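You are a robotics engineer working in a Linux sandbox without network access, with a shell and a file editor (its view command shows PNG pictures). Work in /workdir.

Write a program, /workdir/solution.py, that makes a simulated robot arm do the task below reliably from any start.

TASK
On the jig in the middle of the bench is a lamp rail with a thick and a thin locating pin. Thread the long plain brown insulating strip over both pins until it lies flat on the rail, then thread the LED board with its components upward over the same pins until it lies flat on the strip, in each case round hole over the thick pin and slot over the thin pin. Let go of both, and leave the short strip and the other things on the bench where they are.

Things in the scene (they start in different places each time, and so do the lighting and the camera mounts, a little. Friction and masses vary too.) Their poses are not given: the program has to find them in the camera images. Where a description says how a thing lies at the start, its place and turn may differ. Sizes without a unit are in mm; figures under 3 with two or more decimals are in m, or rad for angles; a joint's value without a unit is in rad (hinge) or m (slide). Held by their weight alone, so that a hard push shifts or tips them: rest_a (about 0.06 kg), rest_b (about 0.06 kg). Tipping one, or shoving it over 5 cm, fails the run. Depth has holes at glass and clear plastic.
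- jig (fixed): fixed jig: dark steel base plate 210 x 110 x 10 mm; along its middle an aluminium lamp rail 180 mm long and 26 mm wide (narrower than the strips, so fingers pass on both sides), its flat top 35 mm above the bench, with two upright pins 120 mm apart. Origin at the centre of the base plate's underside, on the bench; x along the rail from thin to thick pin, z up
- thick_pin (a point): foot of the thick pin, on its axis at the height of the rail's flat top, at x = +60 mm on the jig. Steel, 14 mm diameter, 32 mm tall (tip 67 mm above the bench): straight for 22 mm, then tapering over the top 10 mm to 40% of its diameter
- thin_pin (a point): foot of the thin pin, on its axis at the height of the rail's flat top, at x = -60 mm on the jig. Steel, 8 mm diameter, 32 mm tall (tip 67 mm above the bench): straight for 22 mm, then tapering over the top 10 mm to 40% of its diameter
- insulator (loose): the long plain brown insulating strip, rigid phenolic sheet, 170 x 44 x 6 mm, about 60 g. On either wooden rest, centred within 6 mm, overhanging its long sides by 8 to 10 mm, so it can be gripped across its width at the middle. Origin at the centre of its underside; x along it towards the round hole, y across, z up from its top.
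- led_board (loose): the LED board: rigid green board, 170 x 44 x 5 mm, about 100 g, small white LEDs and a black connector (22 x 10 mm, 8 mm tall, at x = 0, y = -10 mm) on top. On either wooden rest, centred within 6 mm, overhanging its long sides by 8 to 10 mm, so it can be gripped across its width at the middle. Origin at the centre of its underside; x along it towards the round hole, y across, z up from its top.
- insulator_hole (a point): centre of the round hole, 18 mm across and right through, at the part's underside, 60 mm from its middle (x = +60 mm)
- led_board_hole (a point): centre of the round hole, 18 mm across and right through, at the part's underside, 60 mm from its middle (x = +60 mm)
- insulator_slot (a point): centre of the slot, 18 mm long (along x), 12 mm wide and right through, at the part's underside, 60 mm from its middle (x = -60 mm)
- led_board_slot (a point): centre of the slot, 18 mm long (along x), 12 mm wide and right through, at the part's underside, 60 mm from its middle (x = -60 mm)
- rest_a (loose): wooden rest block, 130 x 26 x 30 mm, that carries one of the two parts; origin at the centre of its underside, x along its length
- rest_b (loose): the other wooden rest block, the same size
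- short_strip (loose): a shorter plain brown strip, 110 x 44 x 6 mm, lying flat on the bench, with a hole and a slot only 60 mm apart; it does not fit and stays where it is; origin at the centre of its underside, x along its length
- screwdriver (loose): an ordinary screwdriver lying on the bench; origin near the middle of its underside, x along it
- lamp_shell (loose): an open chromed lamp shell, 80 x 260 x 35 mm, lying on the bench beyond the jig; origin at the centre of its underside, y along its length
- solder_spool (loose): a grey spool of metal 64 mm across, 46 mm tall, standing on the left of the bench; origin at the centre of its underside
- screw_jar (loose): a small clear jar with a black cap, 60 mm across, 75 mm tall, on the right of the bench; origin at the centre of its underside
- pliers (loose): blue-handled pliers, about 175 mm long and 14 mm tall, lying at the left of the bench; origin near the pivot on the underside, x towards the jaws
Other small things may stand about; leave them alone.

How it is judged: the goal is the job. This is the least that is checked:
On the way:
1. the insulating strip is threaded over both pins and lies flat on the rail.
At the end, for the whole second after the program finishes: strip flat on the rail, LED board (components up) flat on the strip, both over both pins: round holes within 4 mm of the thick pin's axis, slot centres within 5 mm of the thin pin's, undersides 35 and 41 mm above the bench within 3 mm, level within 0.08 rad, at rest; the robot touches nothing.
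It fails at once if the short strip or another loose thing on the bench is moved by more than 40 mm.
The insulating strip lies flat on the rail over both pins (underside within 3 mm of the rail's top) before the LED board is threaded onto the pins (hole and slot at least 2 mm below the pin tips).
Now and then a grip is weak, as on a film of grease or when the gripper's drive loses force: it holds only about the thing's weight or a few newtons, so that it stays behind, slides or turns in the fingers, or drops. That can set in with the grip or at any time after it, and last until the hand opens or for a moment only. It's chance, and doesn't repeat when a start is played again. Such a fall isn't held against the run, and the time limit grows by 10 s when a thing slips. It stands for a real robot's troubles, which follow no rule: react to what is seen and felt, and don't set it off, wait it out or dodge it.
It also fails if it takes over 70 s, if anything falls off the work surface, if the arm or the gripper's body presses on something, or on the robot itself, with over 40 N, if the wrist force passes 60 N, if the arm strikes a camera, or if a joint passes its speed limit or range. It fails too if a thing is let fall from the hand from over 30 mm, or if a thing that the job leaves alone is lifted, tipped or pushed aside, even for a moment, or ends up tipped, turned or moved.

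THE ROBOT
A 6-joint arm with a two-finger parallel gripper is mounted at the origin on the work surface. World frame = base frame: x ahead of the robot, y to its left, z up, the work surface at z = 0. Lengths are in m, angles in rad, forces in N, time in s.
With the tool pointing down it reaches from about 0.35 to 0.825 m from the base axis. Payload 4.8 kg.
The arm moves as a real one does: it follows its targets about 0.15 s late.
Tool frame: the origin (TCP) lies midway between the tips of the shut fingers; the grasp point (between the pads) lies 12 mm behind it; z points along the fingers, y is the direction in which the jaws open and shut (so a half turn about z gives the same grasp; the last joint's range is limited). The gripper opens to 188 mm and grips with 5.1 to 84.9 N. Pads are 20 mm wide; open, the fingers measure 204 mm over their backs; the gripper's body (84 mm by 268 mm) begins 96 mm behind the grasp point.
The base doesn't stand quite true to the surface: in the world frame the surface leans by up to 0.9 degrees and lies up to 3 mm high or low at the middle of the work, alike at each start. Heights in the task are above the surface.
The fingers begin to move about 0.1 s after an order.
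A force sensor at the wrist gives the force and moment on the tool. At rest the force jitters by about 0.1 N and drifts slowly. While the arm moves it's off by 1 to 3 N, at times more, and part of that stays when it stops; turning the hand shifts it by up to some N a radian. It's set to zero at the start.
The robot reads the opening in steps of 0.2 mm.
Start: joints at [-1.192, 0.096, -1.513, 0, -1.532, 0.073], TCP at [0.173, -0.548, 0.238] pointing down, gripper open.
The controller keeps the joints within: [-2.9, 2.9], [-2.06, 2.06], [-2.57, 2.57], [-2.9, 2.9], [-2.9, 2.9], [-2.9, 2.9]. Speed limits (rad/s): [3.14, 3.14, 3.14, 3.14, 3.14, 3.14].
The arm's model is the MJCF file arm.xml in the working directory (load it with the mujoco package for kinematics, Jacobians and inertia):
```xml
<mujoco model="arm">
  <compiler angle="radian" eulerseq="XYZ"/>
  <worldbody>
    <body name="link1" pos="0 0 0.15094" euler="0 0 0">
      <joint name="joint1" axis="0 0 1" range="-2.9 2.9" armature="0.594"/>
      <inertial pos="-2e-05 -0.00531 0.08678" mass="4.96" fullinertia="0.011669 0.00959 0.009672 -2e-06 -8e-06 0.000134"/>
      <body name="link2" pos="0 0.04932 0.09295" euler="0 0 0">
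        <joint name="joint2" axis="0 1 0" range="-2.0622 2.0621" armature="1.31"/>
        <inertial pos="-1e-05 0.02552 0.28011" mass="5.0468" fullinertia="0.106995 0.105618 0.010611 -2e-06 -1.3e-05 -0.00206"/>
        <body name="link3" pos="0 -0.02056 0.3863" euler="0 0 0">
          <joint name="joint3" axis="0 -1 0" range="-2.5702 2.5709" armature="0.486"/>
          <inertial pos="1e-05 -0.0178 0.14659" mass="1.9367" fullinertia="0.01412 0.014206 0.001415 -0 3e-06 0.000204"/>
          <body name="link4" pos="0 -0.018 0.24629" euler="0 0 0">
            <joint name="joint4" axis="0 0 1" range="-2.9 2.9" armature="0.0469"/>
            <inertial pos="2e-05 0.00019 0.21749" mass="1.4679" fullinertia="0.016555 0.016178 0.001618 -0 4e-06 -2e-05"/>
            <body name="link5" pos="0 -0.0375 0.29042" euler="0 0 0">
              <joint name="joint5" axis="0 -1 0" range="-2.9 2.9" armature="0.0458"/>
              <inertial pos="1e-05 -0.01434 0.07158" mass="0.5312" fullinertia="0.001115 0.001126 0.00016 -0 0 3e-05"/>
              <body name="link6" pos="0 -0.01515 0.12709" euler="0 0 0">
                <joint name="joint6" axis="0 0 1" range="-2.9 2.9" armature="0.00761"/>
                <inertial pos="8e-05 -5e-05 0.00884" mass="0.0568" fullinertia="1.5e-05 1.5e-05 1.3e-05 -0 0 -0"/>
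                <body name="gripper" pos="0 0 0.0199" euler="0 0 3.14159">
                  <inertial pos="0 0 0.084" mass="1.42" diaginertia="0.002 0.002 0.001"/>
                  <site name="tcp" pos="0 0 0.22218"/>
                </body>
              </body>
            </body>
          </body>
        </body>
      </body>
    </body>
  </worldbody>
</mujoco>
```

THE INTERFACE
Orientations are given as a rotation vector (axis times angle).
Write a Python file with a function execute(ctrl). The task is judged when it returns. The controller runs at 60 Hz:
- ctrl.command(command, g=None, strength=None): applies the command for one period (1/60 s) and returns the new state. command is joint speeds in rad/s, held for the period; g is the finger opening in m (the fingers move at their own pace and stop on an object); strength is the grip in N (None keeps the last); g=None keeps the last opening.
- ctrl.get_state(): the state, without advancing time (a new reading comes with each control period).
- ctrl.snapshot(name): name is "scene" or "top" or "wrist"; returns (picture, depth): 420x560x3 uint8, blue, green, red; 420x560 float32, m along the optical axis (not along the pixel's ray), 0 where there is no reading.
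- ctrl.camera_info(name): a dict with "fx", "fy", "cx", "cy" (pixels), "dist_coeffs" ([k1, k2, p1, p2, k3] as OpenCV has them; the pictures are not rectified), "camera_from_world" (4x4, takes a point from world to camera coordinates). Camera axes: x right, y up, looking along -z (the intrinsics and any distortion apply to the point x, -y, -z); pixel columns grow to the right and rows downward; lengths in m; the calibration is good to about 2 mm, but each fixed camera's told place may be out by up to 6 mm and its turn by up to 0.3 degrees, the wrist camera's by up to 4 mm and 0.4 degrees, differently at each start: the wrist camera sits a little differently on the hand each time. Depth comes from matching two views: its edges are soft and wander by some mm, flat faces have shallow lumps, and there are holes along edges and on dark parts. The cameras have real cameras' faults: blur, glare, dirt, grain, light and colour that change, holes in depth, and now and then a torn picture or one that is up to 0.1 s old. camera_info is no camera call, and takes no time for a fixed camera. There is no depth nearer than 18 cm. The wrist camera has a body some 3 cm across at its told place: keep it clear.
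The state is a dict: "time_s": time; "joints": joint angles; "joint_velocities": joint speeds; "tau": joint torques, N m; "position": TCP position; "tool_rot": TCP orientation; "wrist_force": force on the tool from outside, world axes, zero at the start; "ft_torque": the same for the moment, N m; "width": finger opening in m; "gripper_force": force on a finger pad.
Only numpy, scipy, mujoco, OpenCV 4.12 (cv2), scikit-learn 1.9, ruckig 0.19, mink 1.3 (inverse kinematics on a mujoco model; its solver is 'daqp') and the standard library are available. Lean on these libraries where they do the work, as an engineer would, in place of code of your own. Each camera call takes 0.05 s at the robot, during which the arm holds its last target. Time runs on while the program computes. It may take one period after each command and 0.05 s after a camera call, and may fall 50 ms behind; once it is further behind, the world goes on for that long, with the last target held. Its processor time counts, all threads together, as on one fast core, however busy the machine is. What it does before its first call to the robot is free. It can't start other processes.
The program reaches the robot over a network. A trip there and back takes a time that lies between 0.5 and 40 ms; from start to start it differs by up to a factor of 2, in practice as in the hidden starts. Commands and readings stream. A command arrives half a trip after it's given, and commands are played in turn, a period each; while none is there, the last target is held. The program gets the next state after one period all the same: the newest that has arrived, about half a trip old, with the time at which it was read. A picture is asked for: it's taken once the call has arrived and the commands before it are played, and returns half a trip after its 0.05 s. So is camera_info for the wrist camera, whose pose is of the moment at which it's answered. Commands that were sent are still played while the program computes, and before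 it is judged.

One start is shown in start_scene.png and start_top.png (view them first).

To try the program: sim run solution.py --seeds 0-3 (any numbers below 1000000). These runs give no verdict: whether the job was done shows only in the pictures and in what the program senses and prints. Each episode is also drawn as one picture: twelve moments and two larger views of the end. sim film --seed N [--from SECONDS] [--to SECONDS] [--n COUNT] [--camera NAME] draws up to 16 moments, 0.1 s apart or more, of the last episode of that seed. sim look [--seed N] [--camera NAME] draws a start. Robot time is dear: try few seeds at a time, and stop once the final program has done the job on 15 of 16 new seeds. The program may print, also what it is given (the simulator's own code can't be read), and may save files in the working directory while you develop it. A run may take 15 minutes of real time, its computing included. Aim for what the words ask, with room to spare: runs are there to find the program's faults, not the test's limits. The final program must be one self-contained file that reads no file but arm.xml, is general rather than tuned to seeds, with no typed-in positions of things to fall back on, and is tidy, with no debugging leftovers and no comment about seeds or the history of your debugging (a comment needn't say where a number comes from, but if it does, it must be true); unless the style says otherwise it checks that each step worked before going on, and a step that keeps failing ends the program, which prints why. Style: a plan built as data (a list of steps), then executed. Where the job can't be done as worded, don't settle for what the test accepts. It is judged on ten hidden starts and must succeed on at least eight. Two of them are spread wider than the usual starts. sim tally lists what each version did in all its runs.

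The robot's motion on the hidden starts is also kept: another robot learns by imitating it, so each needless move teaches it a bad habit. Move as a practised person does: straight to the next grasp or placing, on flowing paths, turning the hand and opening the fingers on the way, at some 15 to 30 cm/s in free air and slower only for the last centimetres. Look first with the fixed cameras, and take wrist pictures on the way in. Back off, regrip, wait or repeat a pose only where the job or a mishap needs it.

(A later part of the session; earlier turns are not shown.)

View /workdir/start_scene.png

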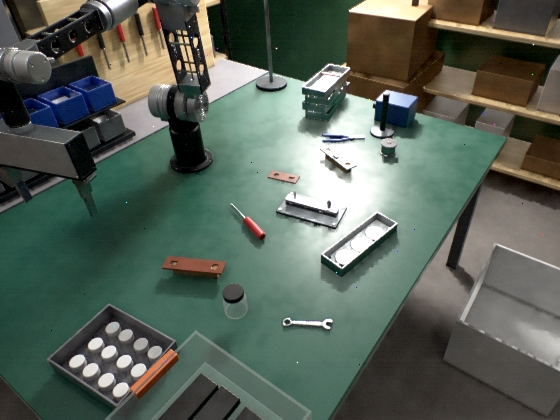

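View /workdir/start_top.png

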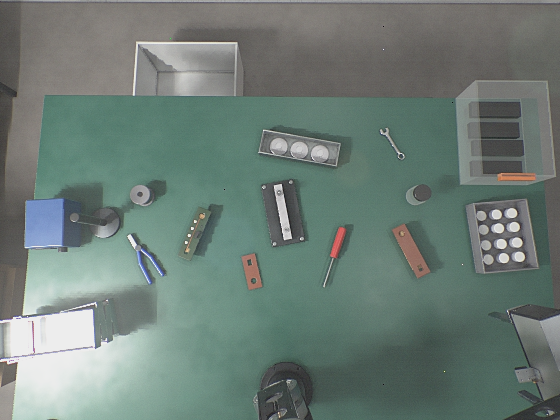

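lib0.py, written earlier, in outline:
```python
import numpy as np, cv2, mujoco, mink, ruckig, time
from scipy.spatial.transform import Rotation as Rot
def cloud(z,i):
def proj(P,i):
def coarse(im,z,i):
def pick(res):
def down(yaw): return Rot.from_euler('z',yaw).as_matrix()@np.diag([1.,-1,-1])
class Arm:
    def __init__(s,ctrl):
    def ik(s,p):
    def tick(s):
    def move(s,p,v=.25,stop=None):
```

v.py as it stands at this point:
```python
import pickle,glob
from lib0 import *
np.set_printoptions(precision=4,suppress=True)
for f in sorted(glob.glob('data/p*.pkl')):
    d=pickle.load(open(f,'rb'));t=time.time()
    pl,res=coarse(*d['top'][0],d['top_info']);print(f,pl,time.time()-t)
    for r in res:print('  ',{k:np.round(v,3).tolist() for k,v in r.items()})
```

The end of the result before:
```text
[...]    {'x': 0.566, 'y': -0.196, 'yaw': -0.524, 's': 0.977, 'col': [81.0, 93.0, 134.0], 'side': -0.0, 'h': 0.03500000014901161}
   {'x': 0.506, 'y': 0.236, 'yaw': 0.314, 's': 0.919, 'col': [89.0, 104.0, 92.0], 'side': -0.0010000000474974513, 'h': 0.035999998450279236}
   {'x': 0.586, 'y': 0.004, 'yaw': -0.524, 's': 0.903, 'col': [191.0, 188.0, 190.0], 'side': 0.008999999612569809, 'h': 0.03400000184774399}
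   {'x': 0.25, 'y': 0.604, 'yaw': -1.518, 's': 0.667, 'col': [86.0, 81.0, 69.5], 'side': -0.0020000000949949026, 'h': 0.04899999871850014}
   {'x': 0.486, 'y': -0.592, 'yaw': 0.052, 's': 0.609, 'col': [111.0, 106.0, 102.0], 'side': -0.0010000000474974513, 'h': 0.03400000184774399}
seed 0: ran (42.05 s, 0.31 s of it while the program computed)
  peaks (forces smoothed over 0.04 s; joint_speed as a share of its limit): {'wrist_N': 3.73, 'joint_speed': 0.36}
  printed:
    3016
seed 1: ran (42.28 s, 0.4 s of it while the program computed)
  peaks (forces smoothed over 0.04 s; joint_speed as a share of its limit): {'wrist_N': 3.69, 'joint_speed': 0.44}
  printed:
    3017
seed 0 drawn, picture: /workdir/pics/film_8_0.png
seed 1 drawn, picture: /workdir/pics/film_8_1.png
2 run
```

```bash
cd /workdir; cat > v.py <<'E'
import pickle,glob,sys
from lib0 import *
D,log,(pl,s,b,j)=pickle.load(open(sys.argv[1],'rb'))
ims=[]
for d in D[2:]:
    P=cloud(d['z'],d['info']);H=P[...,2]-P[...,:2]@pl[:2]-pl[2]
    h=cv2.applyColorMap(np.clip((H+.01)/.14*255,0,255).astype(np.uint8),cv2.COLORMAP_TURBO);h[d['z']==0]=0
    c=lambda a:cv2.resize(a[90:290,200:420],None,fx=2,fy=2,interpolation=cv2.INTER_CUBIC)
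    x=np.hstack([c(d['im']),c(h)]);cv2.putText(x,d['tag'],(5,20),0,.7,(255,255,255));ims.append(x)
    print(d['tag'],d['st']['position'].round(4),d['st']['width'],d['st']['gripper_force'],d['st']['wrist_force'].round(2),d['st']['ft_torque'].round(3))
g=lambda L:np.vstack([np.hstack(L[i:i+2]) for i in range(0,len(L),2)])
cv2.imwrite('pics/a.png',g(ims[:8]));cv2.imwrite('pics/b.png',g(ims[8:]))
E
python v.py data/q3016.pkl
```

View /workdir/pics/a.png

View /workdir/pics/b.png

View /workdir/pics/film_8_0.png

```text
board130 [0.6287 0.2387 0.1338] 0.080028 0.0 [-0.22  0.56 -0.19] [0.015 0.03  0.001]
board80 [0.6283 0.2405 0.0838] 0.080028 0.0 [-0.38  0.34 -0.1 ] [0.017 0.008 0.002]
board28 [0.6286 0.2406 0.0316] 0.080028 0.0 [-0.19  0.24 -0.13] [ 0.016  0.005 -0.007]
boardgrip [0.6279 0.2404 0.0315] 0.029925 0.13155865017324686 [-0.5  -0.04  0.  ] [-0.011  0.059  0.   ]
boardlift [0.628  0.2403 0.1134] 0.029925 0.0 [-0.42 -0.13 -0.1 ] [0.002 0.02  0.006]
boardjigside [ 0.5932 -0.0426  0.1141] 0.029925 0.0 [-3.78 -0.56 -0.3 ] [-0.     0.128  0.019]
boardjig110 [ 0.5598 -0.0937  0.1136] 0.029925 0.0 [-4.13 -0.58 -0.13] [0.008 0.138 0.013]
boardjig82 [ 0.5604 -0.093   0.0857] 0.029925 0.0 [-4.08 -0.59 -0.09] [-0.001  0.142  0.014]
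strip130 [ 0.4836 -0.3378  0.1339] 0.080028 0.0 [-6.87 -3.79  0.19] [-0.1    0.222  0.063]
strip80 [ 0.4837 -0.3381  0.0837] 0.080028 0.0 [-6.62 -3.87 -0.18] [-0.102  0.212  0.046]
strip28 [ 0.484  -0.3381  0.0315] 0.080028 0.0 [-6.85 -3.88  0.14] [-0.109  0.22   0.057]
stripgrip [ 0.484  -0.338   0.0315] 0.043434 39.81355109782726 [-6.82 -3.88  0.37] [-0.103  0.23   0.072]
striplift [ 0.4834 -0.3378  0.1134] 0.043434 39.815348171209735 [-6.79 -3.91 -1.02] [-0.106  0.22   0.062]
stripjigside [ 0.5927 -0.0452  0.1139] 0.043434 39.814857151532124 [-3.81  0.13 -0.91] [0.029 0.118 0.025]
stripjig110 [ 0.5599 -0.0936  0.1137] 0.043434 39.815063469786764 [-4.04 -0.43 -0.84] [0.024 0.117 0.029]
stripjig82 [ 0.5604 -0.0933  0.0857] 0.043434 39.814969896724506 [-4.07 -0.51 -0.75] [-0.003  0.123  0.019]
jig130 [ 0.5593 -0.0966  0.1339] 0.080028 0.0 [-4.68 -1.43 -0.05] [-0.083  0.154  0.012]
jig85 [ 0.5604 -0.0931  0.0887] 0.080028 0.0 [-4.01 -0.29  0.1 ] [0.003 0.124 0.023]
```

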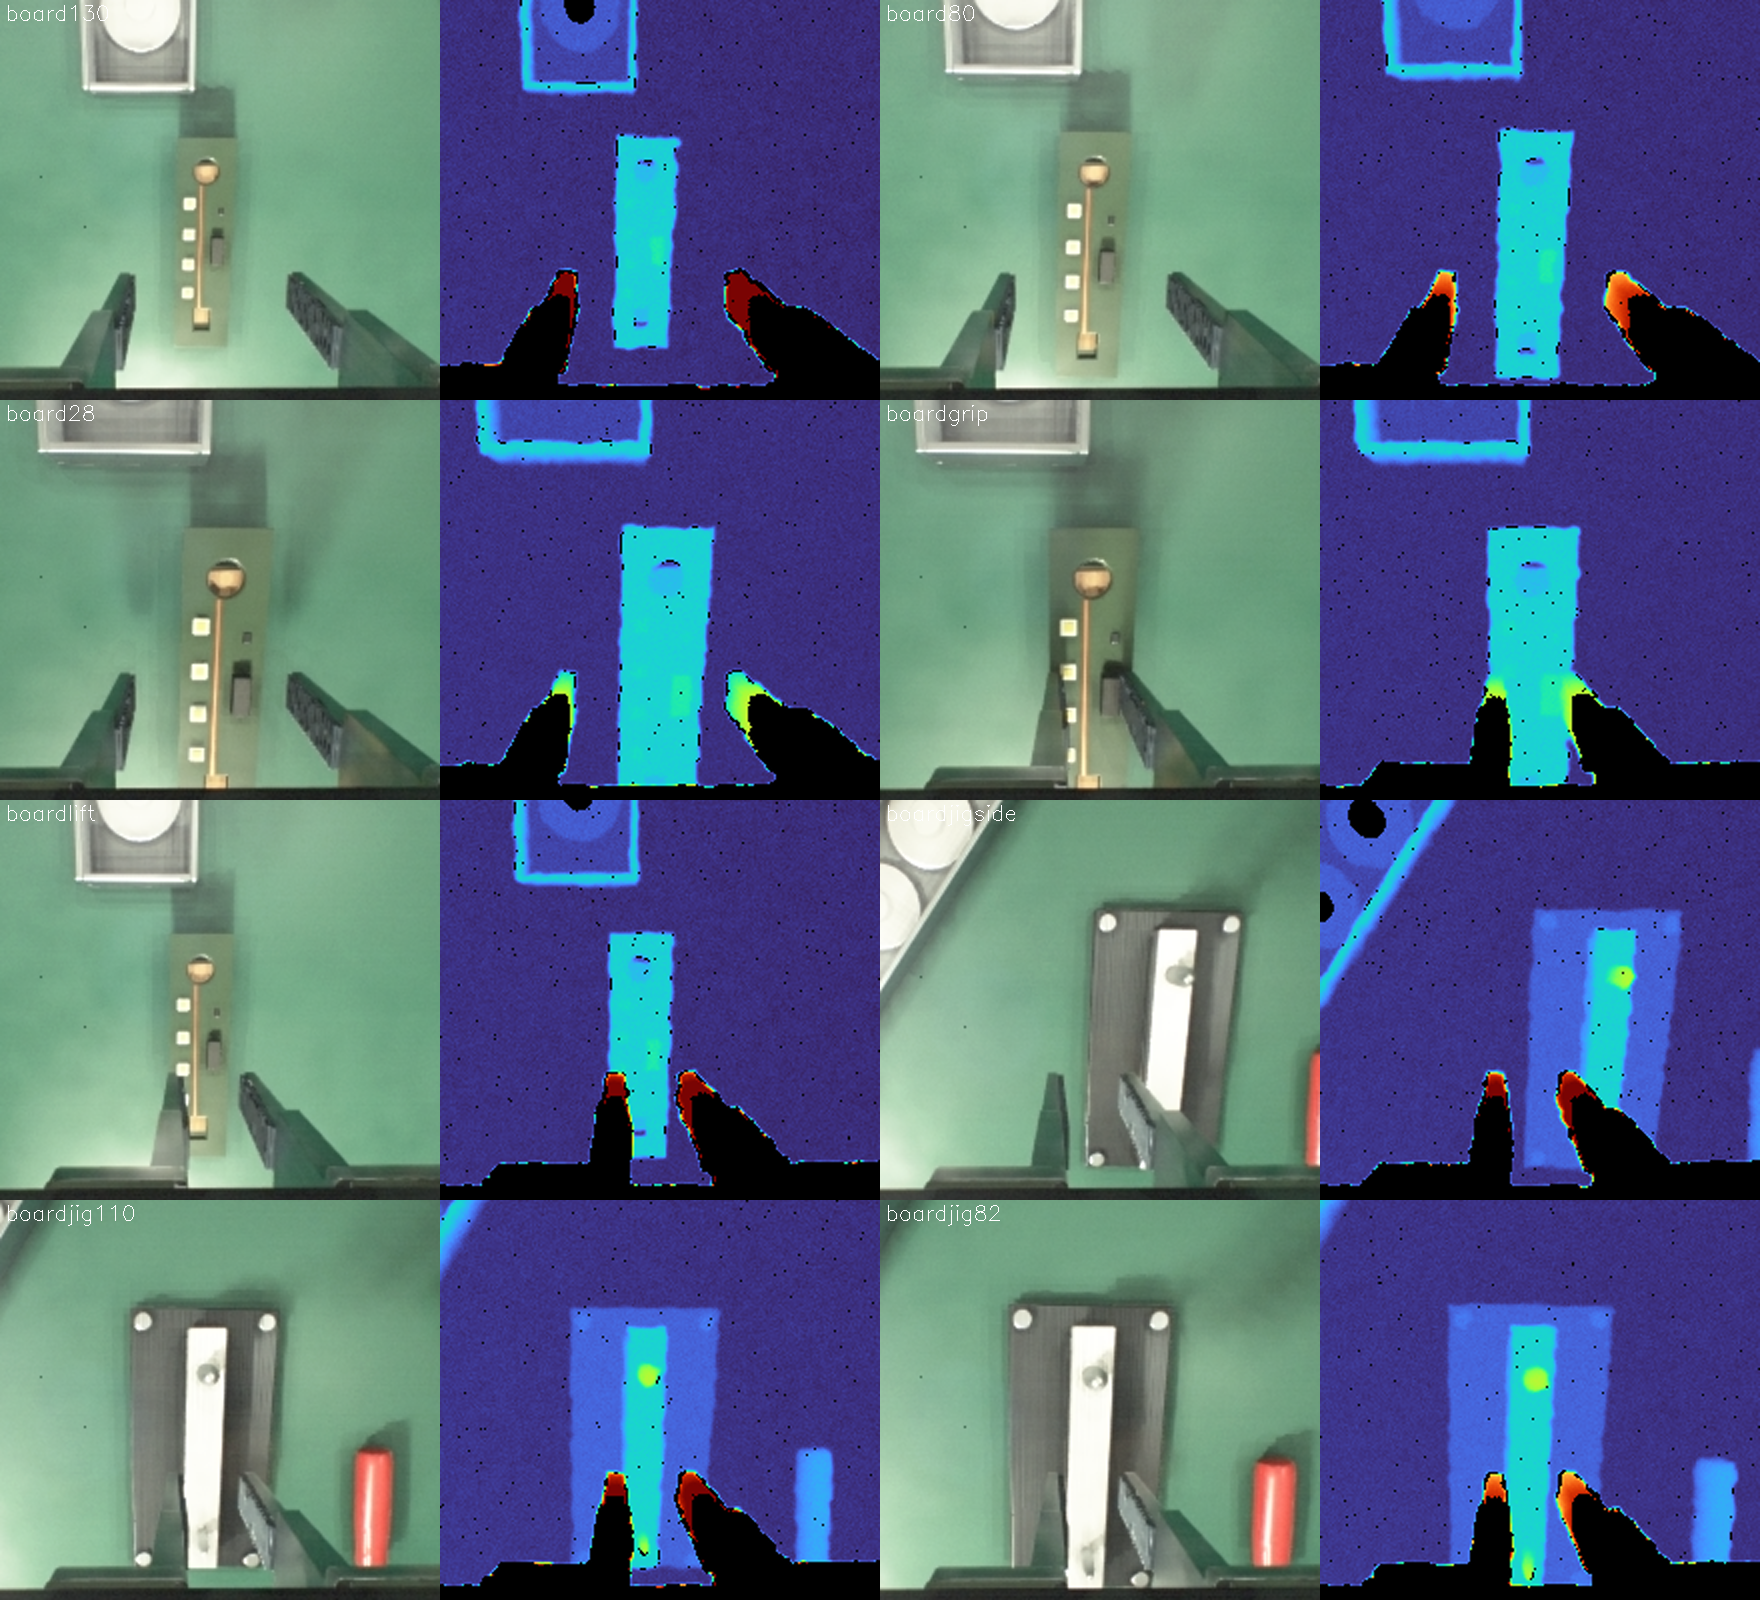

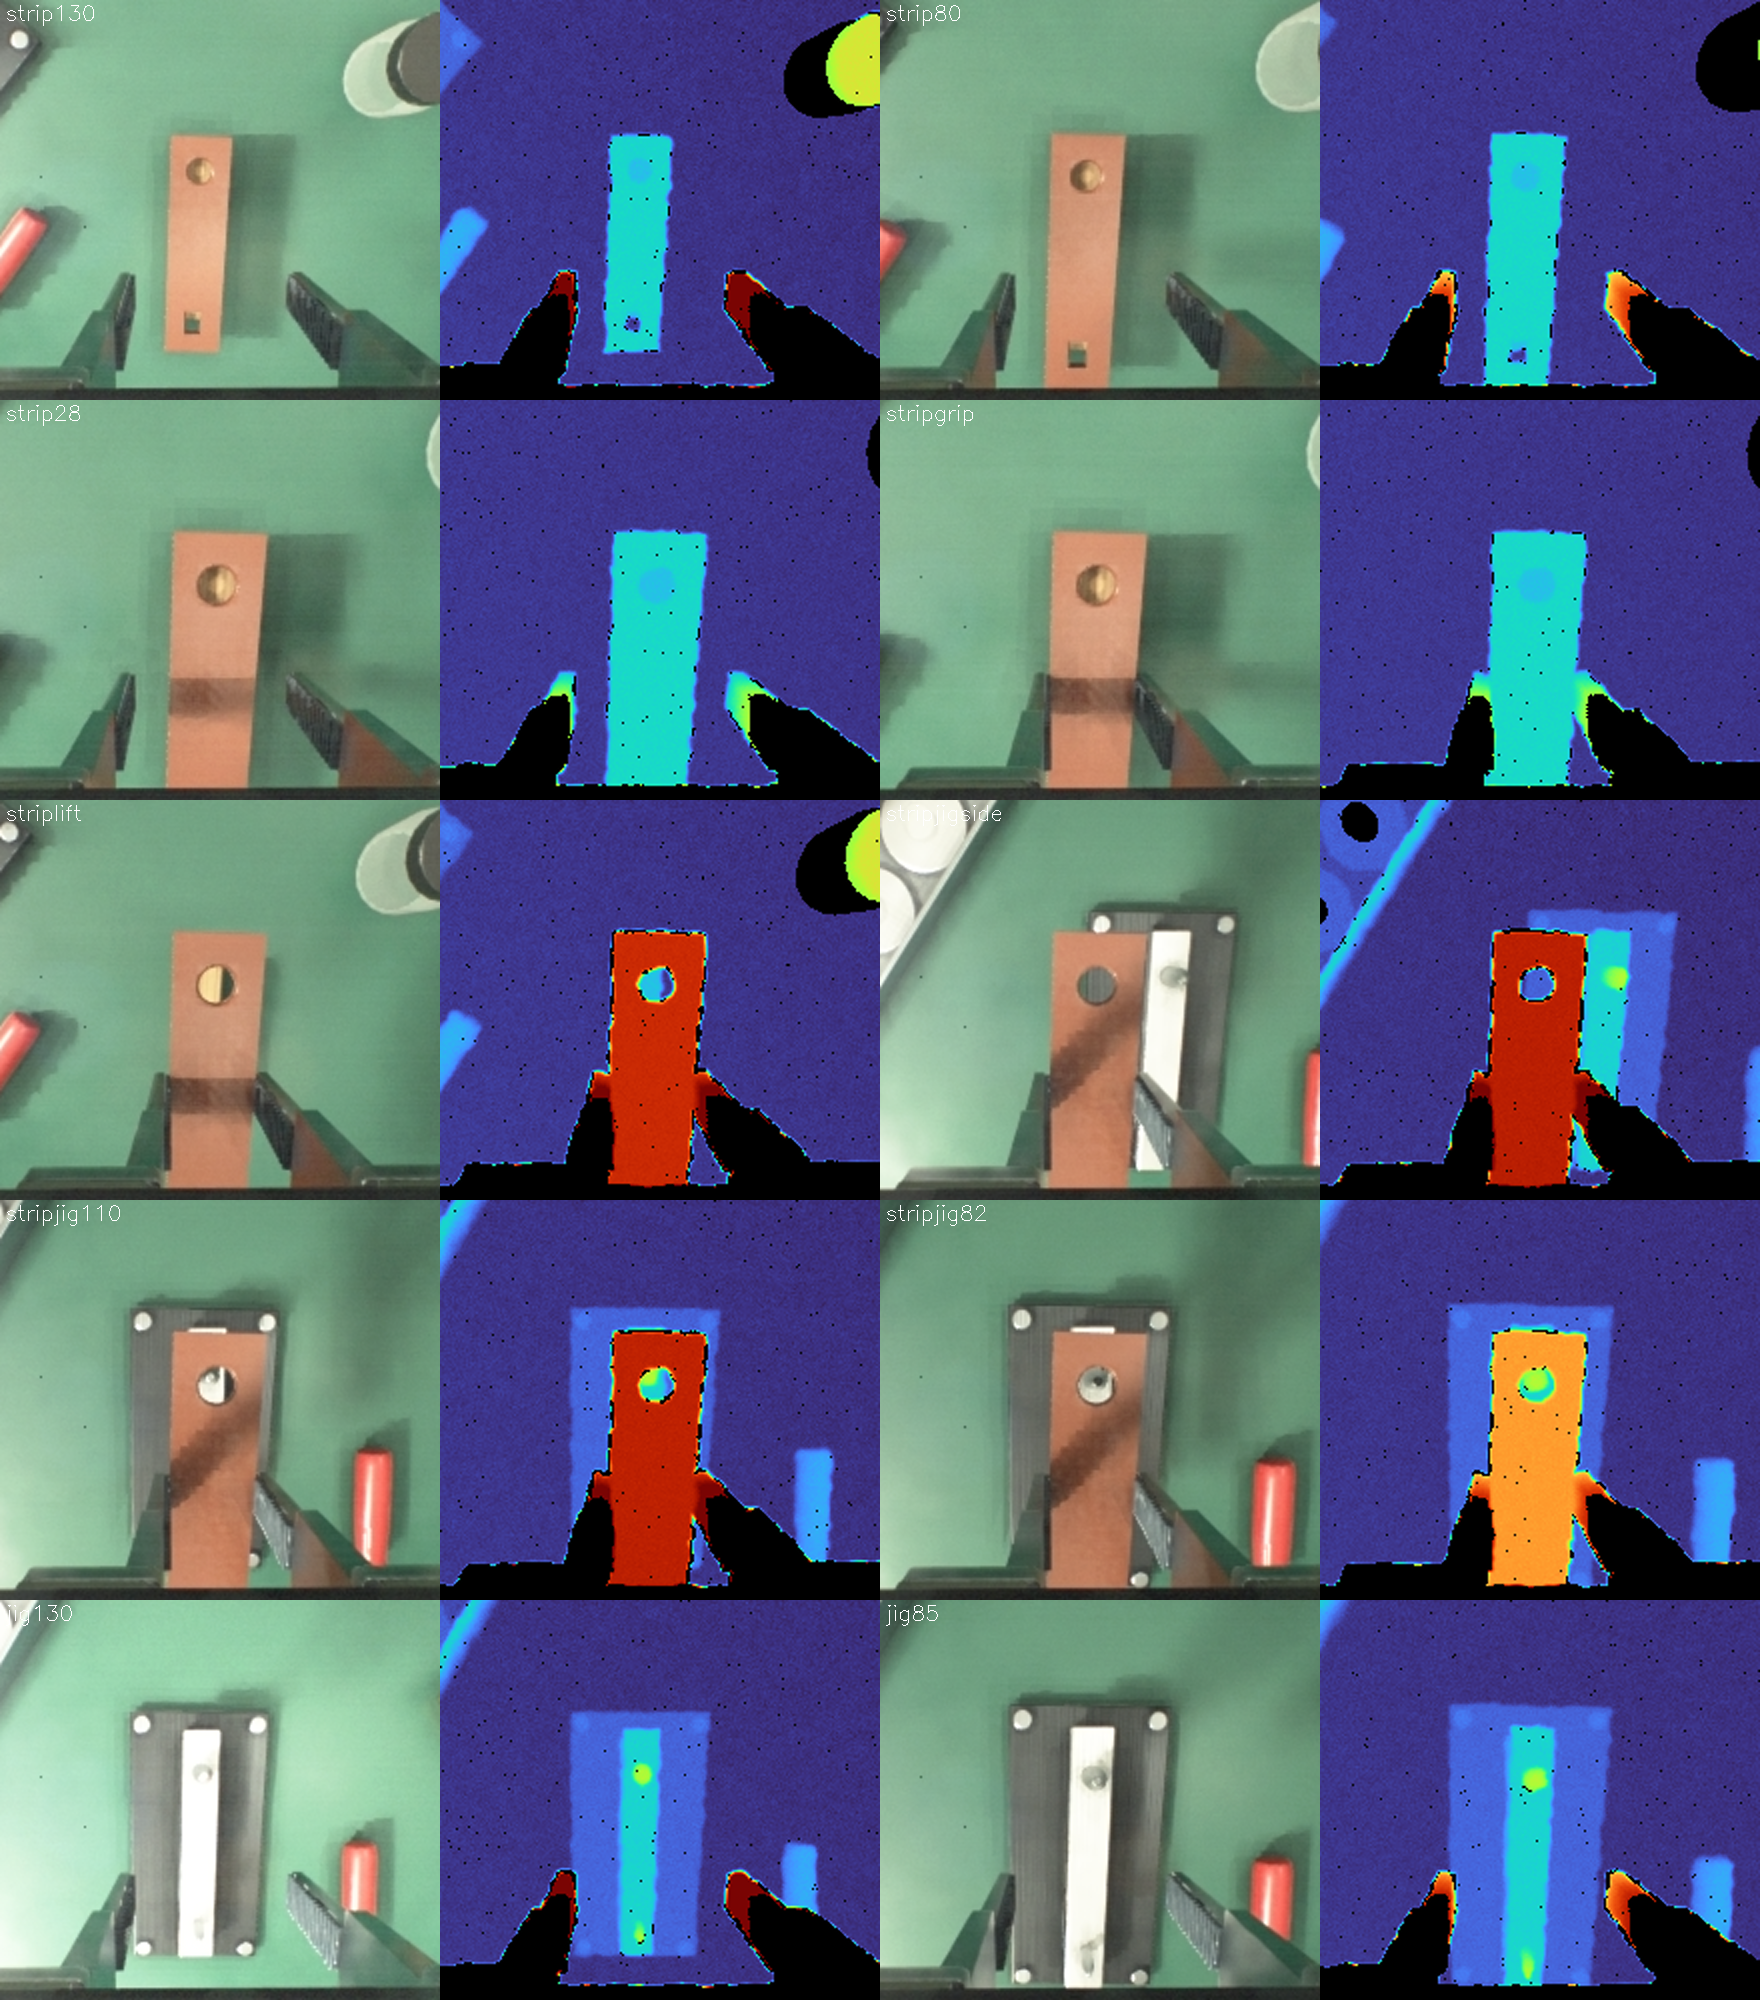

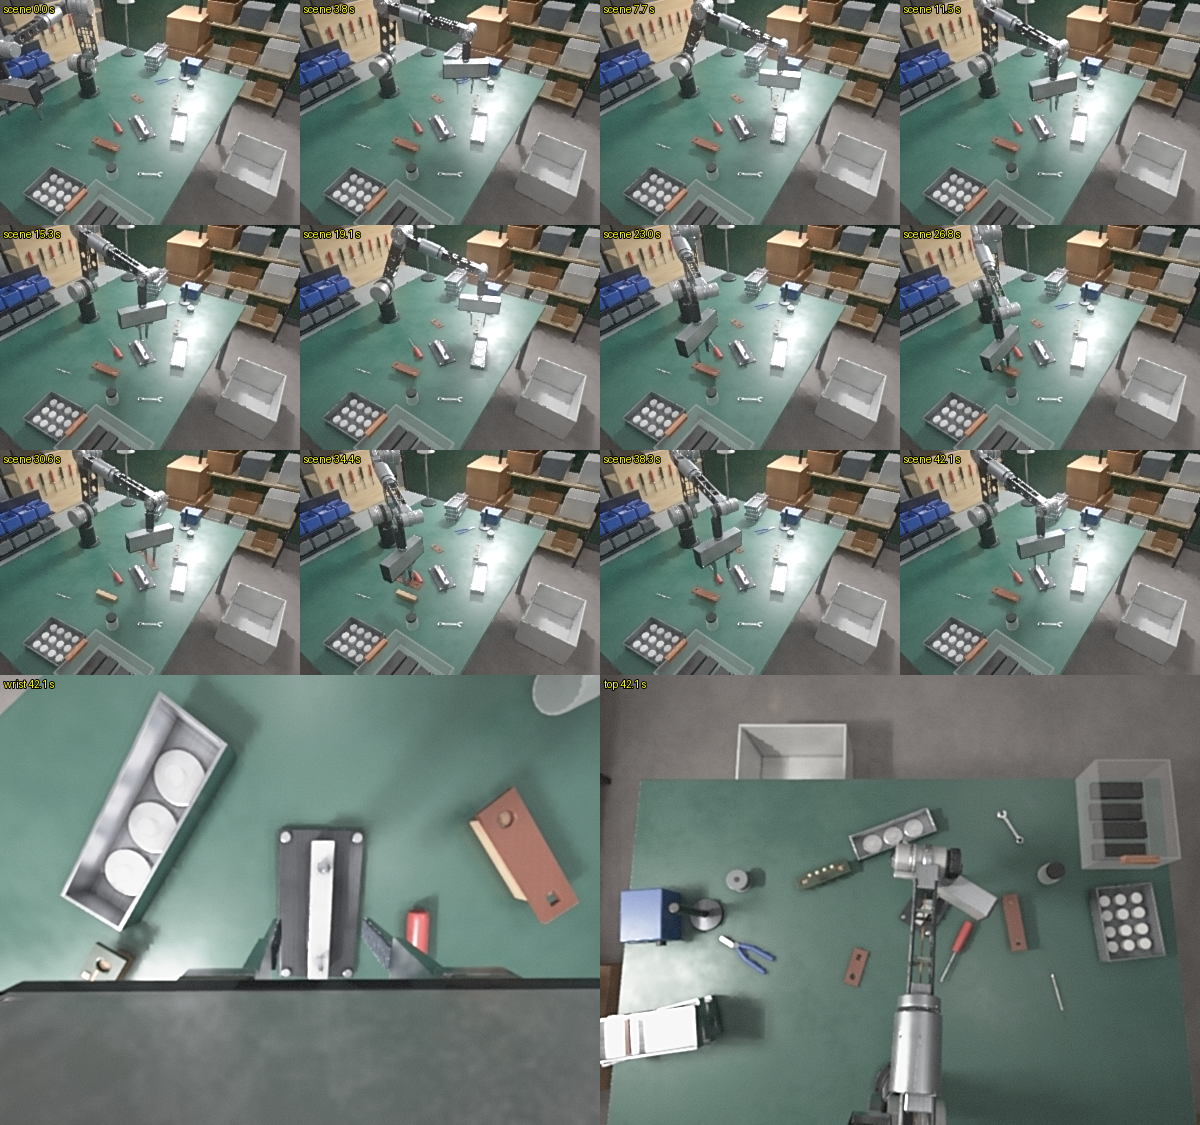

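```bash
cd /workdir; python -c "import matplotlib; print(matplotlib.__version__)"; cat > v2.py <<'E'
import pickle,glob,sys
from lib0 import *
np.set_printoptions(precision=4,suppress=True,linewidth=170)
for f in sorted(glob.glob('data/q*.pkl')):
  D,log,(pl,s,b,j)=pickle.load(open(f,'rb'))
  print(f,pl)
  T=np.array([l[2]['time_s'] for l in log])
  for d in D[1:]:
    P=cloud(d['z'],d['info']);p=d['st']['position']
    m=(d['z']>0)&(abs(P[...,2])<.02)&(np.linalg.norm(P[...,:2]-p[:2],axis=-1)<.25)
    Q=P[m];A=np.c_[Q[:,:2]-p[:2],np.ones(len(Q))];k=np.ones(len(Q),bool)
    for t in(.006,.003,.002,.002):
        w=np.linalg.lstsq(A[k],Q[k,2],rcond=None)[0];k=abs(A@w-Q[:,2])<t
    H=P[...,2]-(P[...,:2]-p[:2])@w[:2]-w[2]
    top=H[(np.linalg.norm(P[...,:2]-p[:2],axis=-1)<.04)&(H>.028)&(H<.04)&(d['z']>0)]
    i=max(np.searchsorted(T,d['st']['time_s']-.03)-1,0)
    Tt=np.eye(4);Tt[:3,:3]=Rot.from_rotvec(d['st']['tool_rot']).as_matrix();Tt[:3,3]=p
    C=np.linalg.inv(d['info']['camera_from_world']@Tt)
    print(d['tag'].ljust(13),p,w,'sd %.2f top %.1f'%(1e3*np.std((A@w-Q[:,2])[k]),1e3*np.median(top) if len(top) else 0),(d['st']['joints']-log[i][1])*1e3//.1/10,C[:3,3],d['st']['width'])
  for l in log[150:330:6]: print(round(l[2]['time_s'],3),l[0][:3],l[2]['position']-l[0][:3],l[2]['wrist_force'].round(1),l[2]['width'])
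E
python v2.py
```

```text
data/q3016.pkl [ 0.003  -0.0122 -0.0002]
start         [ 0.1734 -0.5467  0.2346] [ 0.0077 -0.0091  0.0036] sd 0.82 top 0.0 [-3.1  3.4  4.   4.5 -3.9 -3.2] [ 0.0741 -0.0216 -0.2024] 0.18810000000000002
board130      [0.6287 0.2387 0.1338] [ 0.0055 -0.0109 -0.0058] sd 0.75 top 35.2 [-0.6 -0.3  6.5 -5.3 -3.3 -0.1] [ 0.0742 -0.0216 -0.2024] 0.080028
board80       [0.6283 0.2405 0.0838] [ 0.0055 -0.0111 -0.0056] sd 0.72 top 35.2 [ 1.5 -0.1  6.7 -4.3 -3.6  0. ] [ 0.0742 -0.0216 -0.2024] 0.080028
board28       [0.6286 0.2406 0.0316] [ 0.0055 -0.0111 -0.0054] sd 0.69 top 35.2 [ 1.4 -0.1  6.6 -4.4 -3.5 -0.3] [ 0.0741 -0.0216 -0.2025] 0.080028
boardgrip     [0.6279 0.2404 0.0315] [ 0.0055 -0.0111 -0.0054] sd 0.69 top 35.2 [ 1.5 -0.1  6.6 -4.4 -5.6 -0.4] [ 0.0742 -0.0216 -0.2024] 0.029925
boardlift     [0.628  0.2403 0.1134] [ 0.0057 -0.0111 -0.0056] sd 0.74 top 35.2 [ 1.5  0.2  6.4 -4.3 -3.5 -0.4] [ 0.0742 -0.0216 -0.2025] 0.029925
boardjigside  [ 0.5932 -0.0426  0.1141] [ 0.0034 -0.0082 -0.0016] sd 0.75 top 31.2 [ 1.6 -0.4  6.9 -5.4 -3.5 -1.9] [ 0.0741 -0.0216 -0.2024] 0.029925
boardjig110   [ 0.5598 -0.0937  0.1136] [ 0.003  -0.0085 -0.0009] sd 0.74 top 35.0 [ 0.1  0.   6.6 -4.6 -4.2 -0.1] [ 0.0742 -0.0216 -0.2024] 0.029925
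boardjig82    [ 0.5604 -0.093   0.0857] [ 0.0028 -0.0085 -0.0008] sd 0.72 top 35.0 [ 1.4 -0.2  6.6 -4.6 -3.5 -0.3] [ 0.0742 -0.0216 -0.2024] 0.029925
strip130      [ 0.4836 -0.3378  0.1339] [-0.0005 -0.0082  0.0021] sd 0.75 top 35.8 [ 1.7 -0.5  6.4 -5.  -2.9 -2. ] [ 0.0741 -0.0216 -0.2024] 0.080028
strip80       [ 0.4837 -0.3381  0.0837] [-0.0004 -0.0083  0.0023] sd 0.72 top 35.9 [ 1.3 -0.1  6.7 -5.1 -3.5 -0.3] [ 0.0741 -0.0216 -0.2025] 0.080028
strip28       [ 0.484  -0.3381  0.0315] [-0.0004 -0.0084  0.0025] sd 0.69 top 35.9 [ 1.2 -0.1  6.6 -4.5 -3.5 -0.3] [ 0.0742 -0.0216 -0.2025] 0.080028
stripgrip     [ 0.484  -0.338   0.0315] [-0.0003 -0.0084  0.0026] sd 0.69 top 35.9 [ 1.2  0.   6.6 -4.5 -3.5 -0.2] [ 0.0742 -0.0216 -0.2025] 0.043434
striplift     [ 0.4834 -0.3378  0.1134] [-0.0003 -0.0085  0.0024] sd 0.74 top 31.6 [ 1.2  0.1  6.4 -4.3 -3.4 -0.1] [ 0.0742 -0.0216 -0.2024] 0.043434
stripjigside  [ 0.5927 -0.0452  0.1139] [ 0.0034 -0.0078 -0.0016] sd 0.75 top 33.7 [-3.4 -0.5  6.5 -4.4 -3.6  1.3] [ 0.0742 -0.0216 -0.2024] 0.043434
stripjig110   [ 0.5599 -0.0936  0.1137] [ 0.0031 -0.0081 -0.0009] sd 0.74 top 35.4 [ 0.6  0.   6.6 -5.  -4.2 -0.4] [ 0.0741 -0.0216 -0.2024] 0.043434
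stripjig82    [ 0.5604 -0.0933  0.0857] [ 0.0028 -0.0085 -0.0008] sd 0.72 top 33.5 [ 0.6 -0.2  6.6 -4.3 -3.5 -0.4] [ 0.0742 -0.0216 -0.2024] 0.043434
jig130        [ 0.5593 -0.0966  0.1339] [ 0.0028 -0.0087 -0.001 ] sd 0.76 top 34.9 [-4.6 -0.4  6.5 -5.2 -3.9  1.5] [ 0.0742 -0.0216 -0.2024] 0.080028
jig85         [ 0.5604 -0.0931  0.0887] [ 0.0027 -0.0085 -0.0008] sd 0.73 top 34.9 [ 1.4 -0.1  6.7 -4.9 -3.5 -0.3] [ 0.0742 -0.0216 -0.2025] 0.080028
2.85 [ 0.5366 -0.0849  0.1793] [-0.0055 -0.0415  0.0123] [-4.  -2.   0.6] 0.080028
2.95 [ 0.5429 -0.0599  0.1759] [-0.0052 -0.0415  0.0123] [-3.6 -0.7  0.5] 0.080028
3.05 [ 0.5492 -0.0349  0.1725] [-0.0054 -0.0414  0.0117] [-4.  -1.8  1.2] 0.080028
3.15 [ 0.5555 -0.0099  0.1691] [-0.0071 -0.0413  0.0094] [-3.5 -0.1 -1. ] 0.080028
3.25 [0.5618 0.0151 0.1657] [-0.0078 -0.0413  0.0087] [-3.4 -0.8  0.3] 0.080028
3.35 [0.5681 0.0401 0.1623] [-0.0075 -0.0413  0.0086] [-3.7 -1.8  0.1] 0.080028
3.45 [0.5744 0.0651 0.1589] [-0.0073 -0.0414  0.0086] [-3.4 -0.3  1. ] 0.080028
3.55 [0.5807 0.0901 0.1554] [-0.007  -0.0413  0.0087] [-2.2 -1.2 -1.3] 0.080028
3.65 [0.587  0.1151 0.152 ] [-0.0068 -0.0413  0.0086] [-3.2 -0.2 -0.8] 0.080028
3.75 [0.5933 0.1401 0.1486] [-0.0066 -0.0413  0.0086] [-2.1 -0.1 -0.5] 0.080028
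3.85 [0.5995 0.1651 0.1452] [-0.0063 -0.0413  0.0087] [-0.8 -0.3  0.2] 0.080028
3.95 [0.6058 0.1901 0.1418] [-0.0062 -0.0412  0.0086] [-1.6  0.7 -0.7] 0.080028
4.05 [0.6121 0.2132 0.1384] [-0.0059 -0.0394  0.0086] [-1.   0.1  0.2] 0.080028
4.15 [0.6184 0.2297 0.135 ] [-0.0057 -0.0322  0.0085] [-0.6 -0.5 -0.6] 0.080028
4.25 [0.6242 0.2382 0.1316] [-0.005  -0.0202  0.0083] [-0.5 -0.3  0.6] 0.080028
4.35 [0.626 0.24  0.13 ] [-0.0028 -0.0064  0.0064] [-1.6  4.2 -1.3] 0.080028
4.45 [0.626 0.24  0.13 ] [ 0.0005 -0.0033  0.0041] [ 0.2  0.2 -0.8] 0.080028
4.55 [0.626 0.24  0.13 ] [ 0.0022 -0.0028  0.0038] [-0.2  0.8 -0.2] 0.080028
4.65 [0.626 0.24  0.13 ] [ 0.0033 -0.0036  0.0039] [-0.4  0.2 -0.3] 0.080028
4.75 [0.626 0.24  0.13 ] [ 0.0036 -0.004   0.0039] [-0.4 -0.7  0.1] 0.080028
4.85 [0.626 0.24  0.13 ] [ 0.003  -0.0023  0.0039] [-0.3 -0.3 -0.3] 0.080028
5.0 [0.626  0.24   0.1297] [ 0.0025 -0.0007  0.0041] [-0.4  0.  -0.2] 0.080028
5.1 [0.626  0.24   0.1254] [ 0.0023 -0.0002  0.0082] [-0.7  0.1 -0.2] 0.080028
5.2 [0.626  0.24   0.1138] [0.0024 0.0001 0.0186] [-0.7 -0.4  0.9] 0.080028
5.3 [0.626  0.24   0.0987] [0.0032 0.0006 0.0253] [ 0.5 -0.1  0.4] 0.080028
5.4 [0.626  0.24   0.0861] [0.0027 0.0004 0.0233] [-1.1  0.7 -1.3] 0.080028
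5.5 [0.626  0.24   0.0806] [0.0022 0.0002 0.0152] [-1.1 -0.4 -0.8] 0.080028
5.6 [0.626 0.24  0.08 ] [0.0018 0.0003 0.0076] [-0.8  0.4 -0.6] 0.080028
5.7 [0.626 0.24  0.08 ] [0.0022 0.0004 0.005 ] [-0.5  0.  -0.2] 0.080028
5.8 [0.626 0.24  0.08 ] [0.0024 0.0005 0.0043] [-0.3  0.2 -0.1] 0.080028
data/q3017.pkl [-0.0001 -0.0103  0.0022]
start         [ 0.1734 -0.5467  0.2346] [ 0.0037 -0.01    0.0054] sd 0.82 top 0.0 [-3.1  3.5  4.2  4.5 -4.1 -3.1] [ 0.0742 -0.0216 -0.2025] 0.18810000000000002
board130      [0.5848 0.2709 0.1339] [-0.0004 -0.0135 -0.005 ] sd 0.76 top 35.3 [-0.7 -0.2  6.6 -5.3 -3.7  0. ] [ 0.0741 -0.0216 -0.2024] 0.080028
board80       [0.5844 0.2727 0.0838] [-0.0005 -0.0136 -0.0052] sd 0.73 top 35.2 [ 1.5 -0.1  6.8 -4.4 -3.6 -0.1] [ 0.0742 -0.0216 -0.2025] 0.080028
board28       [0.5847 0.2729 0.0317] [-0.0005 -0.0136 -0.0053] sd 0.70 top 35.2 [ 1.4 -0.1  6.8 -4.5 -3.5 -0.3] [ 0.0741 -0.0216 -0.2024] 0.080028
boardgrip     [0.5839 0.2724 0.0315] [-0.0004 -0.0136 -0.0053] sd 0.70 top 35.3 [ 1.4  0.   6.7 -4.5 -5.8 -0.4] [ 0.0741 -0.0216 -0.2024] 0.029925
boardlift     [0.5841 0.2725 0.1135] [-0.0003 -0.0136 -0.005 ] sd 0.74 top 35.3 [ 1.5  0.1  6.5 -4.5 -3.6 -0.3] [ 0.0742 -0.0216 -0.2024] 0.029925
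boardjigside  [0.4273 0.1865 0.114 ] [-0.0006 -0.0154 -0.0041] sd 0.74 top 34.7 [ 1.5 -0.1  7.2 -4.4 -5.6 -2. ] [ 0.0741 -0.0216 -0.2024] 0.029925
boardjig110   [0.4609 0.1352 0.1137] [-0.0005 -0.015  -0.0032] sd 0.74 top 35.0 [ 0.5 -0.1  6.5 -5.8 -3.1 -0.3] [ 0.0742 -0.0216 -0.2025] 0.029925
boardjig82    [0.4608 0.1358 0.0857] [-0.0006 -0.0151 -0.0033] sd 0.72 top 35.0 [ 0.5 -0.1  6.8 -4.2 -3.4 -0.3] [ 0.0742 -0.0216 -0.2025] 0.029925
strip130      [ 0.4478 -0.2297  0.1337] [-0.0008 -0.011   0.0019] sd 0.75 top 35.9 [ 1.6 -0.1  6.5 -4.9 -2.9 -0.5] [ 0.0742 -0.0216 -0.2025] 0.080028
strip80       [ 0.4481 -0.23    0.0838] [ 0.0002 -0.0115  0.0018] sd 0.72 top 35.9 [ 1.3 -0.1  6.8 -5.  -3.5 -0.5] [ 0.0741 -0.0216 -0.2024] 0.080028
strip28       [ 0.4484 -0.23    0.0315] [ 0.0001 -0.0115  0.0017] sd 0.70 top 35.9 [ 1.3 -0.1  6.7 -5.  -3.5 -0.3] [ 0.0742 -0.0216 -0.2025] 0.080028
stripgrip     [ 0.4484 -0.2298  0.0315] [ 0.0002 -0.0115  0.0017] sd 0.69 top 36.0 [ 1.4 -0.1  6.7 -4.3 -3.5 -0.4] [ 0.0741 -0.0216 -0.2024] 0.043263
striplift     [ 0.4477 -0.2296  0.1135] [ 0.0004 -0.0114  0.002 ] sd 0.74 top 30.3 [ 1.3  0.1  6.5 -4.3 -3.4 -0.1] [ 0.0741 -0.0216 -0.2024] 0.043263
stripjigside  [0.4275 0.1868 0.1137] [-0.0005 -0.0153 -0.0041] sd 0.74 top 35.8 [ 1.7 -0.2  6.5 -4.1 -3.8 -0.8] [ 0.0742 -0.0216 -0.2024] 0.043263
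stripjig110   [0.4607 0.1349 0.1137] [-0.0006 -0.0149 -0.0032] sd 0.74 top 35.3 [-0.5 -0.1  6.6 -5.1 -3.8  0. ] [ 0.0742 -0.0216 -0.2025] 0.043263
stripjig82    [0.4607 0.1362 0.0857] [-0.0006 -0.015  -0.0033] sd 0.72 top 31.2 [ 1.3 -0.2  6.8 -4.2 -3.5 -0.4] [ 0.0742 -0.0216 -0.2024] 0.043263
jig130        [0.4603 0.1359 0.1338] [-0.0006 -0.0151 -0.0032] sd 0.76 top 35.0 [ 1.7 -0.2  6.5 -5.  -3.7 -1. ] [ 0.0741 -0.0216 -0.2024] 0.080028
jig85         [0.4611 0.135  0.0888] [-0.0007 -0.0151 -0.0033] sd 0.73 top 35.0 [-0.7 -0.1  6.8 -5.1 -3.5 -0.3] [ 0.0741 -0.0216 -0.2024] 0.080028
2.858 [ 0.5228 -0.0849  0.1805] [-0.002  -0.0391  0.0077] [ 2.5  3.9 -0.7] 0.080028
2.958 [ 0.5265 -0.0599  0.1773] [-0.0018 -0.039   0.0078] [0.3 2.9 0. ] 0.080028
3.058 [ 0.5303 -0.0349  0.1741] [-0.0016 -0.0389  0.0081] [ 1.1  2.7 -1.1] 0.080028
3.158 [ 0.5341 -0.0099  0.1709] [-0.0012 -0.0388  0.0101] [2.3 2.8 0.3] 0.080028
3.258 [0.5378 0.0151 0.1677] [-0.0013 -0.0386  0.0105] [ 2.3  4.3 -0.5] 0.080028
3.358 [0.5416 0.0401 0.1645] [-0.003  -0.0386  0.0085] [-0.   3.5 -0.6] 0.080028
3.458 [0.5454 0.0651 0.1613] [-0.0041 -0.0387  0.0077] [1.3 3.5 0.6] 0.080028
3.558 [0.5492 0.0901 0.1581] [-0.004  -0.0387  0.0076] [ 0.8  3.3 -0.7] 0.080028
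3.658 [0.5529 0.1151 0.1549] [-0.0039 -0.0387  0.0076] [ 1.5  3.7 -1.1] 0.080028
3.758 [0.5567 0.1401 0.1517] [-0.0037 -0.0387  0.0076] [ 2.5  4.  -0.7] 0.080028
3.858 [0.5605 0.1651 0.1485] [-0.0036 -0.0386  0.0077] [ 1.1  3.8 -0.8] 0.080028
3.958 [0.5642 0.1901 0.1453] [-0.0035 -0.0386  0.0076] [ 0.7  3.8 -2. ] 0.080028
4.058 [0.568  0.2151 0.1421] [-0.0034 -0.0386  0.0076] [2.3 4.3 0.1] 0.080028
4.158 [0.5718 0.2392 0.1389] [-0.0033 -0.0376  0.0076] [2.2 3.9 0.6] 0.080028
4.258 [0.5755 0.2579 0.1357] [-0.0032 -0.032   0.0075] [2.  3.1 0.2] 0.080028
4.358 [0.5793 0.2686 0.1325] [-0.0031 -0.0214  0.0074] [3.3 4.1 1.4] 0.080028
4.458 [0.5819 0.2719 0.1301] [-0.0033 -0.0076  0.0068] [1.9 4.6 0.3] 0.080028
4.558 [0.582 0.272 0.13 ] [-0.0006 -0.0013  0.0045] [2.1 4.7 0. ] 0.080028
4.658 [0.582 0.272 0.13 ] [ 0.0014 -0.0009  0.0038] [ 2.   3.7 -0.1] 0.080028
4.758 [0.582 0.272 0.13 ] [ 0.0027 -0.0019  0.0038] [1.8 3.9 0.2] 0.080028
4.858 [0.582 0.272 0.13 ] [ 0.0038 -0.0036  0.0039] [2.9 1.7 0.4] 0.080028
4.958 [0.582 0.272 0.13 ] [ 0.0031 -0.002   0.0039] [ 1.2  3.8 -0.1] 0.080028
5.108 [0.582 0.272 0.13 ] [ 0.0027 -0.0009  0.0039] [1.7 4.  0.2] 0.080028
5.208 [0.582  0.272  0.1276] [ 0.0024 -0.0004  0.0061] [1.7 4.  0.3] 0.080028
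5.308 [0.582  0.272  0.1184] [0.0029 0.0003 0.0148] [1.4 4.  0.5] 0.080028
5.408 [0.582  0.272  0.1038] [0.0043 0.0012 0.0242] [1.4 3.6 0.9] 0.080028
5.508 [0.582  0.272  0.0897] [0.0035 0.0013 0.0247] [1.7 3.9 0.5] 0.080028
5.608 [0.582  0.272  0.0816] [0.0028 0.0009 0.0183] [ 1.7  4.5 -0.8] 0.080028
5.708 [0.582 0.272 0.08 ] [0.0022 0.0006 0.0096] [ 1.3  3.7 -1.8] 0.080028
5.808 [0.582 0.272 0.08 ] [0.0023 0.0006 0.0055] [ 1.5  3.7 -0.5] 0.080028
Traceback (most recent call last):
  File "<string>", line 1, in <module>
    import matplotlib; print(matplotlib.__version__)
    ^^^^^^^^^^^^^^^^^
ModuleNotFoundError: No module named 'matplotlib'
```

```bash
cd /workdir; cat > v3.py <<'E'
import pickle,glob,sys
from lib0 import *
rows=[]
def crop(im,z,info,st):
    Tt=np.eye(4);Tt[:3,:3]=Rot.from_rotvec(st['tool_rot']).as_matrix();Tt[:3,3]=st['position']
    i=dict(info);i['camera_from_world']=info['camera_from_world']@Tt
    o=[]
    for s in(-1,1):
        w=st['width']/2*s
        P=np.array([[.01,w,-.04],[.01,w,0],[-.01,w,0],[-.01,w,-.04]]);uv=proj(P,i)
        u0,v0=(uv[1]+[-22+10*s,-10]).astype(int)
        c=im[v0:v0+44,u0:u0+44].astype(float);c=np.clip(c*140/np.median(c[...,1]),0,255).astype(np.uint8)
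        c=cv2.resize(c,None,fx=7,fy=7,interpolation=cv2.INTER_CUBIC)
        cv2.polylines(c,[((uv-[u0,v0]+.5)*7).astype(np.int32)],False,(0,0,255));o.append(c)
    return np.hstack(o)
for f in sorted(glob.glob('data/p*.pkl')):
    d=pickle.load(open(f,'rb'));rows.append(crop(*d['wrist'][0],d['wrist_info'],d['state']))
for f in sorted(glob.glob('data/q*.pkl')):
    D=pickle.load(open(f,'rb'))[0]
    for k in(2,10,6):d=D[k];rows.append(crop(d['im'],d['z'],d['info'],d['st']))
cv2.imwrite('pics/a.png',np.vstack([np.hstack(rows[i:i+3]) for i in range(0,12,3)]))
E
python v3.py
```

View /workdir/pics/a.png

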